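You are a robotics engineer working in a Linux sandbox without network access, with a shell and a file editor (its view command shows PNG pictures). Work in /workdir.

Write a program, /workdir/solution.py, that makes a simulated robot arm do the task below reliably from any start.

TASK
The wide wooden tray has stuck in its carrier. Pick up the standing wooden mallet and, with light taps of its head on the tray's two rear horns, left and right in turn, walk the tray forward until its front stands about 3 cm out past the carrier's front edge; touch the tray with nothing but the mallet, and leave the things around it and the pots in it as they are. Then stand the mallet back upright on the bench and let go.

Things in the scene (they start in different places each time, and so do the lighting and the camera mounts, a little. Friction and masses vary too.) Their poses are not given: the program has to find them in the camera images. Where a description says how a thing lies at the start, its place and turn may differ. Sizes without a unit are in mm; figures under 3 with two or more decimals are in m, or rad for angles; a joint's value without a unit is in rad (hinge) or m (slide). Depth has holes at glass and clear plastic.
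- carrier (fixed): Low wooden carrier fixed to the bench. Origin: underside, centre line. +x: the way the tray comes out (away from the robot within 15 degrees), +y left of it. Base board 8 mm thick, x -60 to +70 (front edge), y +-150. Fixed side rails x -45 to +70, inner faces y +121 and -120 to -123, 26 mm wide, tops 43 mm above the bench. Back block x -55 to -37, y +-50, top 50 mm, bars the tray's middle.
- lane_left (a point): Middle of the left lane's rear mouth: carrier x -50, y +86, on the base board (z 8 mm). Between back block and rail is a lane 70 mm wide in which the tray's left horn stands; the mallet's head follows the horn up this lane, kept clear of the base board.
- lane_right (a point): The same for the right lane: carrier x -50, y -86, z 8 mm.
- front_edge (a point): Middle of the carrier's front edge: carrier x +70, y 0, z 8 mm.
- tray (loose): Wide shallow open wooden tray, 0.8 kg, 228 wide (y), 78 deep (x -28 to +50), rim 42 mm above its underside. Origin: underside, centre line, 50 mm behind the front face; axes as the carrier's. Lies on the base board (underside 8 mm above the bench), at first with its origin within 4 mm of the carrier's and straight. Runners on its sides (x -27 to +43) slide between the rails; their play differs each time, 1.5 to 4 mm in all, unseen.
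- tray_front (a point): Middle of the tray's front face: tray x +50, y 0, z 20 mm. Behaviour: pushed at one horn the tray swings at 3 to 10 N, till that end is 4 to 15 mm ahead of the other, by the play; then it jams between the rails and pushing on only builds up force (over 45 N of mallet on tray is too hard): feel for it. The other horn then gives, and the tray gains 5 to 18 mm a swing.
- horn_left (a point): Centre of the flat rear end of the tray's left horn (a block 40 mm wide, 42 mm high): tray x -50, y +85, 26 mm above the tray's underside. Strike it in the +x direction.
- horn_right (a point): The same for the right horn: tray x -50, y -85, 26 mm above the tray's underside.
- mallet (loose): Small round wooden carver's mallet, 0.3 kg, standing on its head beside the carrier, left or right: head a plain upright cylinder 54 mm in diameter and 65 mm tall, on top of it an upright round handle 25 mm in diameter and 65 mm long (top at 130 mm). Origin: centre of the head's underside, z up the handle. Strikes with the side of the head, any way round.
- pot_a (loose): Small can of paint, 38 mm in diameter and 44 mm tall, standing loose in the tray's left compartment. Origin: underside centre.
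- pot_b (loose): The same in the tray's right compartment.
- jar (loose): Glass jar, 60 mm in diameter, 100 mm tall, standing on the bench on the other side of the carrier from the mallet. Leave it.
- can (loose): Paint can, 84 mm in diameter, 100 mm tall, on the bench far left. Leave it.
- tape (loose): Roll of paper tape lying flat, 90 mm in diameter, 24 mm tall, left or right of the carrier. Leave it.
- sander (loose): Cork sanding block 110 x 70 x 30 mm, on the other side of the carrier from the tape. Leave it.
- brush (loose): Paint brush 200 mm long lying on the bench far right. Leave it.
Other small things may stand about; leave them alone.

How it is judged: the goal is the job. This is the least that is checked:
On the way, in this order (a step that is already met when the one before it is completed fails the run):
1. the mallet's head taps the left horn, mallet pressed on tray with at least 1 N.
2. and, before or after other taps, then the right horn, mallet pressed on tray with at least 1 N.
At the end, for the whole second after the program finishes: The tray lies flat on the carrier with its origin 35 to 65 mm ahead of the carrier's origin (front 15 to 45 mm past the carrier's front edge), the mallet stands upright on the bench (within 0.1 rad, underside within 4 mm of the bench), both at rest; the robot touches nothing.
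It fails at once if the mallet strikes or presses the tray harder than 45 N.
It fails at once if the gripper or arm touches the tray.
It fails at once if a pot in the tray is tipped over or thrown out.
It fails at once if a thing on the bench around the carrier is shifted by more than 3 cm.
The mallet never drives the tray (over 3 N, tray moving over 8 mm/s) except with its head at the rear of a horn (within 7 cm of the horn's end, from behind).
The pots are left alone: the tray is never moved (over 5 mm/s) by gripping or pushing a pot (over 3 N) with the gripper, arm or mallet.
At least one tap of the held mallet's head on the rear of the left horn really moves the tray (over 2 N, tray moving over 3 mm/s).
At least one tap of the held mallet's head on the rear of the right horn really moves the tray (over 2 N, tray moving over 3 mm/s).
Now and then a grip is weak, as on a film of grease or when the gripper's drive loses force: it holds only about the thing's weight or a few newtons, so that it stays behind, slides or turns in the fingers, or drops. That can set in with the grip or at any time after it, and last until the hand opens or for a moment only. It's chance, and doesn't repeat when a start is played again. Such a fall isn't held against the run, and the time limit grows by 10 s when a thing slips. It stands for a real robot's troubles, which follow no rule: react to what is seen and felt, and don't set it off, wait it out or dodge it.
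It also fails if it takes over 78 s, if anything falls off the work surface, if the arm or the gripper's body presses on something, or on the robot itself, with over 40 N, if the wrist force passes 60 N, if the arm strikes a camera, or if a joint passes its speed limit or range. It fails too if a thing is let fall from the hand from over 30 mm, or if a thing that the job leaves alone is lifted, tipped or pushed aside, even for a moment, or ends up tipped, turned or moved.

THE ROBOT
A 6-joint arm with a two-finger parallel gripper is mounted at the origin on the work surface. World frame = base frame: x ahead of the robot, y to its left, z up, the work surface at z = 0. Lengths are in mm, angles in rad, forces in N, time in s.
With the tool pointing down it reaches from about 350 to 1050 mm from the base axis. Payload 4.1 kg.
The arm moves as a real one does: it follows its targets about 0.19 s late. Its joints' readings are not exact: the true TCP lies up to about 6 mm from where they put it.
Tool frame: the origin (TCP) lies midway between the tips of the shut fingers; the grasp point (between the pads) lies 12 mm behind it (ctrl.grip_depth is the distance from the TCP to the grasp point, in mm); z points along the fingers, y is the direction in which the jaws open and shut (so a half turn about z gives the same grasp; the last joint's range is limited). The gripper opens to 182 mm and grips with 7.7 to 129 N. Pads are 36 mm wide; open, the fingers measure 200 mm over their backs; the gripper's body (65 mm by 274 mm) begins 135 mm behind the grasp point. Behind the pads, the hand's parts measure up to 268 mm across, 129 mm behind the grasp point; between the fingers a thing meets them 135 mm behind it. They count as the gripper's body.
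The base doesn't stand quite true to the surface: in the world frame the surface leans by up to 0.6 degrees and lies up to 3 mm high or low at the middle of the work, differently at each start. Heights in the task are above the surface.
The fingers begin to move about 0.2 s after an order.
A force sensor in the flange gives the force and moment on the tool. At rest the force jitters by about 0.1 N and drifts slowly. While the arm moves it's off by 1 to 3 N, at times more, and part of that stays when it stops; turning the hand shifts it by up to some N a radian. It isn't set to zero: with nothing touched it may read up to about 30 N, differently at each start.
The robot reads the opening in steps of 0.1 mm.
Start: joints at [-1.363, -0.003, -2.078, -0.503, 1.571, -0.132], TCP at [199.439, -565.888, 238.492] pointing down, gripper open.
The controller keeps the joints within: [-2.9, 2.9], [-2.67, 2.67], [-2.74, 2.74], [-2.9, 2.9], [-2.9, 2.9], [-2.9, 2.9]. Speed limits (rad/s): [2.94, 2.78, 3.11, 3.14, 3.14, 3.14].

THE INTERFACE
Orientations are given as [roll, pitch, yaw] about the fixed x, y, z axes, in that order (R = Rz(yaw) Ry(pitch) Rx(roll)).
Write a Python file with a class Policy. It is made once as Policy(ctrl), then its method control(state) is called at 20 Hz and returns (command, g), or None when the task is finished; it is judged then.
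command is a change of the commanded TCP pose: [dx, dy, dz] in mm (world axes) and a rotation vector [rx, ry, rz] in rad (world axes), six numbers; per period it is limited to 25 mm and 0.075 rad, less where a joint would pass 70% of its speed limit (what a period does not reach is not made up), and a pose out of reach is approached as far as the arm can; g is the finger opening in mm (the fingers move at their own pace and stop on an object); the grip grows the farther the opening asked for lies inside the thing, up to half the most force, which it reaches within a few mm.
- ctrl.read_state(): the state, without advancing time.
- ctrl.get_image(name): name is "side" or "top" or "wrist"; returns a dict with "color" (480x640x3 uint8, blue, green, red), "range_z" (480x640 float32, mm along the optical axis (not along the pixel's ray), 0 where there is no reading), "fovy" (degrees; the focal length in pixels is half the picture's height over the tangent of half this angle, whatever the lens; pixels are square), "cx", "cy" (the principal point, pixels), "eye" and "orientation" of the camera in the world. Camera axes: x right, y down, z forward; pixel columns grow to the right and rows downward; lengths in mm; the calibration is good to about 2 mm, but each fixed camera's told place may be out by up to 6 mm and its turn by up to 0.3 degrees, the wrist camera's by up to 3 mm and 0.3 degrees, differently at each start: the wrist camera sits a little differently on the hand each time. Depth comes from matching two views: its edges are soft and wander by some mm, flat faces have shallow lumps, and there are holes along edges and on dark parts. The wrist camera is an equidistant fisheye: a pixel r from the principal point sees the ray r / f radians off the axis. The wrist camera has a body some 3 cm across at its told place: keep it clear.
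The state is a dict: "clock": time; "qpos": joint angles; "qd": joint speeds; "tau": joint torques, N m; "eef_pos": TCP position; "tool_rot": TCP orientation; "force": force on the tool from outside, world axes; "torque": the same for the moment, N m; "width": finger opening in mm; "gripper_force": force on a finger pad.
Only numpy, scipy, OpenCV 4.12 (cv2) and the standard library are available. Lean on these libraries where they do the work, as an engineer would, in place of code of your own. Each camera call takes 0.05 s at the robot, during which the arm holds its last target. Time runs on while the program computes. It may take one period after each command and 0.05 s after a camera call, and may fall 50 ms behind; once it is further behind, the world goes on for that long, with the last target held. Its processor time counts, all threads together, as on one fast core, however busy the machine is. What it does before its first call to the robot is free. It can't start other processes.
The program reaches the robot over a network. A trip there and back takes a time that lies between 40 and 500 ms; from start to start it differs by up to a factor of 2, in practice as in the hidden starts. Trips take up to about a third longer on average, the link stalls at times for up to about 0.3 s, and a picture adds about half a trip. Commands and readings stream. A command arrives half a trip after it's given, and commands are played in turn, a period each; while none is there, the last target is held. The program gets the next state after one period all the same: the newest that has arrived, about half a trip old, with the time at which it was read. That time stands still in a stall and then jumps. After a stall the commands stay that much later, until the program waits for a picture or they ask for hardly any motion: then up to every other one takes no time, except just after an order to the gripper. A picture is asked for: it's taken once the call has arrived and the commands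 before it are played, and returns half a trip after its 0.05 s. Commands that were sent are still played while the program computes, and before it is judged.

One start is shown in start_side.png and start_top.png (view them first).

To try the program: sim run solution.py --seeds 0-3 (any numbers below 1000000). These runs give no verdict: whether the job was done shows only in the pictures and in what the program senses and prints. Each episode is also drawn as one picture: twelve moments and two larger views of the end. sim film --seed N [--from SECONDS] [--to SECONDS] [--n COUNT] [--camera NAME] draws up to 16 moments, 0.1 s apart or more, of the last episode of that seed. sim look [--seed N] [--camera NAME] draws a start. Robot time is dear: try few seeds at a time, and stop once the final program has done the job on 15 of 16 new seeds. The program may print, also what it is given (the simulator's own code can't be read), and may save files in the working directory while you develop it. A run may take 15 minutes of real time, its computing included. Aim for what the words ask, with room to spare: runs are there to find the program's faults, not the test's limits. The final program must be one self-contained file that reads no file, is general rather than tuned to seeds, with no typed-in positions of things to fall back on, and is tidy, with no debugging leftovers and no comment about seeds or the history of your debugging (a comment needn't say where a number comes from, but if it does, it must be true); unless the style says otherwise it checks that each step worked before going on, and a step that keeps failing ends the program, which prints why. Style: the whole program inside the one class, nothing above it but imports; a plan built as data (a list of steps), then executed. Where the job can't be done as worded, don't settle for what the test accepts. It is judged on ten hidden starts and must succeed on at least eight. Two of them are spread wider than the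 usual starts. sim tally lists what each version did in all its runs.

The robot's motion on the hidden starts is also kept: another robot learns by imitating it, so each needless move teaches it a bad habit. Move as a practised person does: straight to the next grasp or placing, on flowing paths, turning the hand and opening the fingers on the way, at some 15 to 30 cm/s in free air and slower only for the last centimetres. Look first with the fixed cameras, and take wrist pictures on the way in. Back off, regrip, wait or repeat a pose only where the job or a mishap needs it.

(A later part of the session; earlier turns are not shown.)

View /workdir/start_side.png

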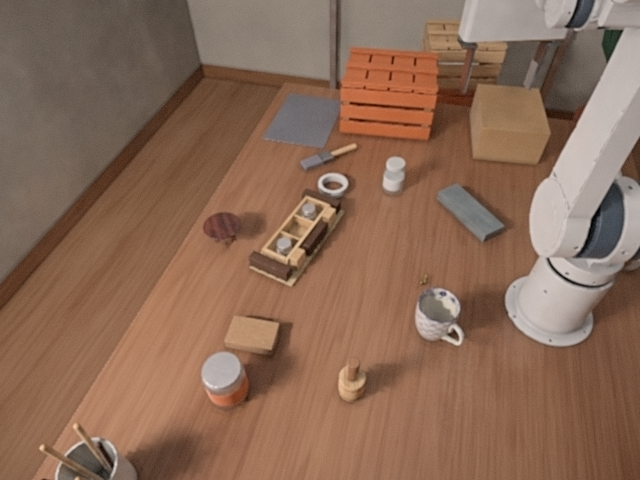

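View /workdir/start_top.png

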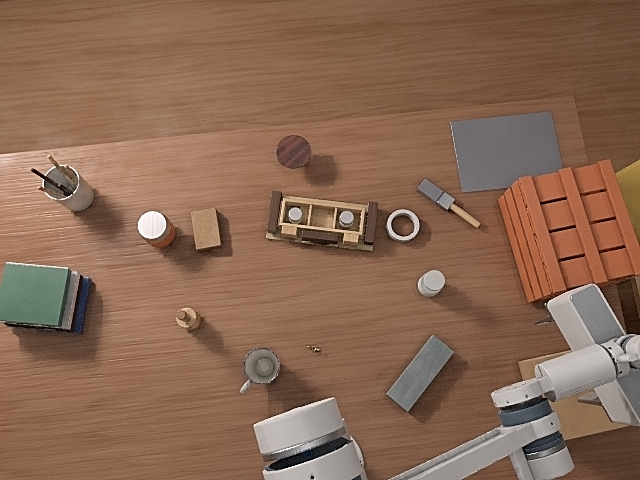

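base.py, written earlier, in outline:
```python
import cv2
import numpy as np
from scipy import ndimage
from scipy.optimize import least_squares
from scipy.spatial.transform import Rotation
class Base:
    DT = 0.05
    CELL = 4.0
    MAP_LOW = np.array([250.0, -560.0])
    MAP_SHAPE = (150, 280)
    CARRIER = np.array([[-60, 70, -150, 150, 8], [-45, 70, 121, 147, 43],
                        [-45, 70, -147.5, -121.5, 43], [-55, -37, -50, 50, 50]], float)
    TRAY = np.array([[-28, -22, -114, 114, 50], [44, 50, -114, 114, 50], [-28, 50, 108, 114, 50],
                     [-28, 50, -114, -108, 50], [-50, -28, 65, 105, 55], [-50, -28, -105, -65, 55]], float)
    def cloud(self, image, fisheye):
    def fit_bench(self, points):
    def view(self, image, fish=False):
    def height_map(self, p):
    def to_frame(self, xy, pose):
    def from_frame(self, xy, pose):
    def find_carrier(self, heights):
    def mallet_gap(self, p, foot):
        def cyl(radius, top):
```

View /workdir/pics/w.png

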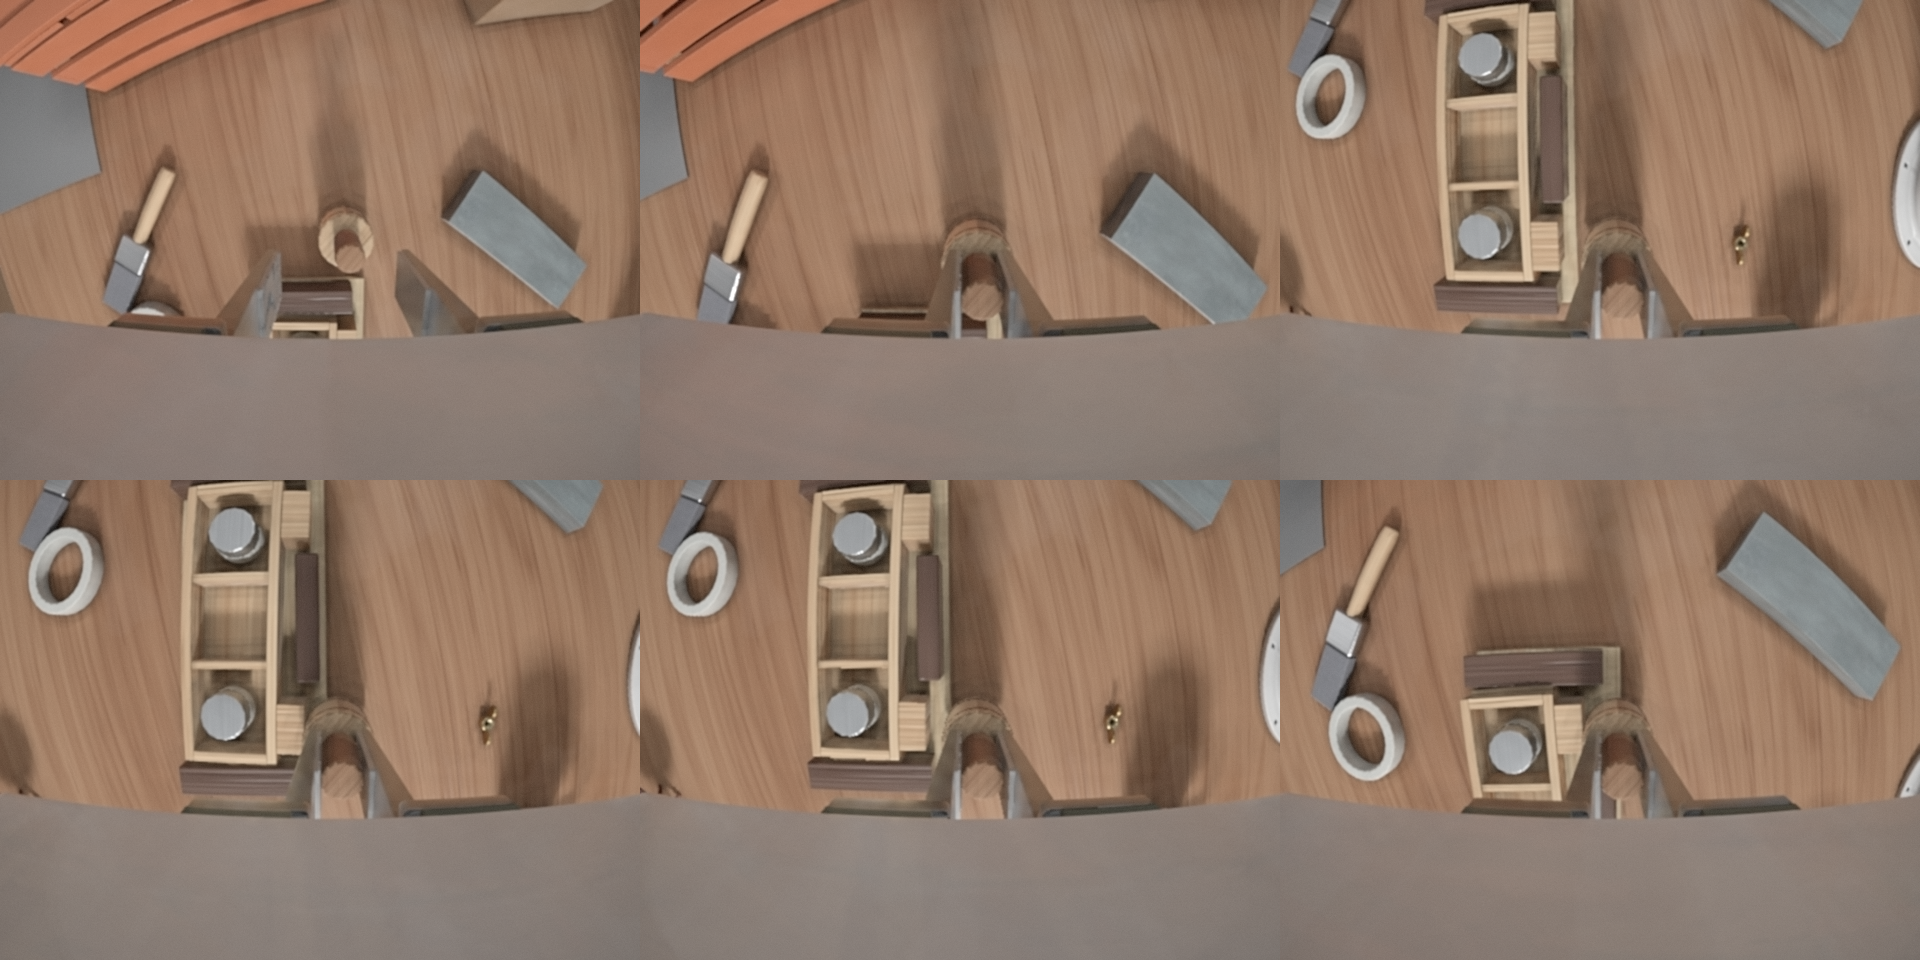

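```bash
cd /workdir; cat > a2.py <<'E'
from base import *
import pickle,time
b=Base()
def boxgap(q,boxes):
    c=np.c_[boxes[:,:2].mean(1),boxes[:,2:4].mean(1)];h=np.c_[boxes[:,1]-boxes[:,0],boxes[:,3]-boxes[:,2]]/2
    d=np.concatenate([np.abs(q[:,None,:2]-c)-h,(q[:,None,2]-boxes[:,4])[...,None]],2)
    return (np.linalg.norm(np.maximum(d,0),axis=2)+np.minimum(d.max(2),0)).min(1)
def proj(im,P):
    q=(P-im['eye'])@Rotation.from_euler('xyz',im['orientation']).as_matrix();r=np.hypot(q[:,0],q[:,1]);th=np.arctan2(r,q[:,2])
    return q[:,:2]/r[:,None]*th[:,None]*240/np.tan(np.radians(im['fovy'])/2)+[im['cx'],im['cy']]
def mg(p,a):
    q=Rotation.from_rotvec([a[3],a[4],0]).apply(p-a[:3],inverse=True); return b.mallet_gap(q,np.zeros(3))
out=[];hs=[]
for f in('496','570'):
  E=pickle.load(open(f'd/e_{f}.pkl','rb'));car=E['car']
  for i in (0,1):
    p,c,pl=b.view(E['pics'][i][0],True)
    q=p[(np.hypot(*(p[:,:2]-E['m']).T)<45)&(p[:,2]>56)&(p[:,2]<140)][::3]
    r=least_squares(lambda a:mg(q,a),np.r_[E['m'],0,0,0],loss='cauchy',f_scale=2,x_scale=[1,1,1,.01,.01]);print('hover',r.x.round(3),abs(r.fun).mean(),pl@np.r_[E['m'],1])
  for i in (3,4,5,6,8,10,12):
    im,cmd,yaw,st=E['pics'][i];p,c,pl=b.view(im,True)
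    Rc=Rotation.from_euler('xyz',im['orientation']).as_matrix()
    M=np.array([[-3.0e-04,-9.76512912e-01,-2.15458678e-01],[1,-1.8e-05,-1.3144e-03],[1.27969e-03,-2.15458887e-01,9.76512074e-01]])
    Rt=Rc@M.T;tcp=im['eye']-Rt@[78.434,-10.413,-244.655]
    w=p.copy();w[:,2]+=p[:,:2]@pl[:2]+pl[2]
    t=(w-tcp)@Rt*[1,-1,-1]
    m=(abs(t[:,1])<8)&(abs(t[:,0])<45)&(t[:,2]<75)&(p[:,2]>10);q=t[m]
    r=least_squares(lambda a:mg(q,[a[0],0,a[1],0,a[2]]),[0,-74,0],loss='cauchy',f_scale=2,x_scale=[1,1,.01]);print('hand',i,r.x.round(3),abs(r.fun).mean().round(2),len(q),(tcp-cmd).round(1))
    if i in(4,6):
        img=np.zeros((600,400,3),'u1')
        for x,_,z in q: cv2.circle(img,(int(200+4*x),int(260-4*z)),1,(255,255,255))
        hs.append(img)
    if i<5: continue
    l=b.to_frame(p[:,:2],car);m=(p[:,2]>25)&(p[:,2]<62)&(abs(l[:,1])<165)&(l[:,0]>-72)&(l[:,0]<125)&(np.hypot(*(p[:,:2]-tcp[:2]).T)>35)
    q=p[m][::12]
    def res(a):
        l=b.to_frame(q[:,:2],a[:3]);tl=b.to_frame(l,np.array([a[3],0,a[4]]))
        return np.minimum(boxgap(np.c_[l,q[:,2]],b.CARRIER),boxgap(np.c_[tl,q[:,2]],b.TRAY))
    t0=time.time();r=least_squares(res,np.r_[car,{5:0,6:0,8:3,10:15,12:25}[i],0],loss='cauchy',f_scale=2,x_scale=[1,1,.01,1,.01],ftol=1e-4);print('   car',r.x.round(3),np.median(abs(r.fun)).round(2),len(q),time.time()-t0)
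    if i in(6,10,12):
        img=cv2.resize(im['color'],None,fx=2,fy=2,interpolation=cv2.INTER_CUBIC);a=r.x
        for k,B in enumerate((b.CARRIER,b.TRAY)):
          for x0,x1,y0,y1,z in B:
            c=np.array([[x0,y0],[x1,y0],[x1,y1],[x0,y1],[x0,y0]]);c=np.vstack([np.linspace(c[j],c[j+1],12) for j in range(4)])
            if k:c=b.from_frame(c,np.array([a[3],0,a[4]]))
            c=b.from_frame(c,a[:3]);P=np.c_[c,z+c@pl[:2]+pl[2]]
            cv2.polylines(img,[(proj(im,P)*2+.5).round().astype('i4')],0,(0,255,0) if k else(255,0,0))
        out.append(img[:700,200:800])
cv2.imwrite('pics/w.png',np.vstack([np.hstack(out[:3]),np.hstack(out[3:])]));cv2.imwrite('pics/h.png',np.hstack(hs))
E
python3 a2.py
```

View /workdir/pics/w.png

View /workdir/pics/h.png

```text
hover [ 4.07941e+02 -3.32582e+02  1.74000e-01  8.00000e-03  2.00000e-03] 0.9440662737973577 -5.791176983074505
hover [ 4.08643e+02 -3.32562e+02  1.44000e-01  6.00000e-03 -3.00000e-03] 0.9886543874142407 -5.851327085904801
hand 3 [-1.266e+00 -7.429e+01  1.100e-02] 0.68 2487 [ 0.  -0.6  0.8]
hand 4 [-1.1590e+00 -7.4321e+01  9.0000e-03] 0.62 2528 [-0.3 -0.1  0.1]
hand 5 [-4.1900e-01 -7.4366e+01  4.0000e-03] 0.64 2533 [-3.8 -5.6 -0.5]
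   car [ 4.87308e+02 -1.40754e+02 -2.14000e-01 -2.22000e-01 -6.00000e-03] 1.15 2432 0.14818906784057617
hand 6 [-1.338e+00 -7.432e+01  1.000e-02] 0.59 2491 [ 0.1 -0.6  0.8]
   car [ 4.87717e+02 -1.40729e+02 -2.17000e-01 -6.79000e-01 -1.00000e-03] 1.18 2380 0.1938772201538086
hand 8 [-1.0330e+00 -7.4353e+01  9.0000e-03] 0.65 2525 [11.7 -2.4  3.6]
   car [ 4.87440e+02 -1.40737e+02 -2.11000e-01  3.88300e+00 -3.60000e-02] 1.21 2296 0.18754911422729492
hand 10 [-1.0320e+00 -7.4318e+01  9.0000e-03] 0.6 2523 [ 7.8 -3.7  2.8]
   car [ 4.85843e+02 -1.38476e+02 -2.01000e-01  1.92190e+01  3.90000e-02] 1.16 1157 0.09495019912719727
hand 12 [-1.0970e+00 -7.4315e+01  1.1000e-02] 0.63 2502 [4.8 0.5 1.7]
   car [ 4.87352e+02 -1.40478e+02 -2.15000e-01  2.62460e+01 -3.40000e-02] 1.14 2331 0.15941286087036133
hover [ 3.62928e+02 -2.76477e+02 -1.10000e-01  5.00000e-03  5.00000e-03] 1.11839011784146 -4.372785594695284
hover [ 3.63757e+02 -2.76147e+02 -1.16000e-01  6.00000e-03 -7.00000e-03] 0.9010697435364468 -4.4431930856855395
hand 3 [ 1.2000e-02 -7.4847e+01  3.0000e-03] 0.59 2493 [-0.  -0.6  0.7]
hand 4 [-3.8200e-01 -7.4821e+01  5.0000e-03] 0.62 2512 [-0.4 -0.2  0.2]
hand 5 [-3.2600e-01 -7.4817e+01  6.0000e-03] 0.53 2472 [ 0.5 -7.5  0.8]
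   car [ 5.68219e+02 -1.25938e+02  3.40000e-02 -4.36000e+00 -4.00000e-03] 1.28 2421 0.133500337600708
hand 6 [-3.9900e-01 -7.4859e+01  8.0000e-03] 0.66 2509 [ 0.3 -0.7  0.9]
   car [ 5.68126e+02 -1.25742e+02  3.60000e-02 -4.25800e+00 -8.00000e-03] 1.27 2396 0.14952659606933594
hand 8 [-5.6900e-01 -7.4827e+01  8.0000e-03] 0.65 2497 [6.6 0.3 1. ]
   car [ 5.68361e+02 -1.25542e+02  3.50000e-02  1.64100e+00 -6.70000e-02] 1.24 2361 0.14132976531982422
hand 10 [-1.8200e-01 -7.4794e+01  4.0000e-03] 0.6 2494 [ 5.8 -0.3  1. ]
   car [ 5.68952e+02 -1.25074e+02  4.00000e-02  1.31760e+01  6.20000e-02] 1.16 1154 0.07928204536437988
hand 12 [-9.7300e-01 -7.4841e+01  1.2000e-02] 0.64 2494 [ 5.2 -0.2  0.9]
   car [ 5.68212e+02 -1.25759e+02  4.20000e-02  2.57580e+01 -6.30000e-02] 1.23 2359 0.14638495445251465
```

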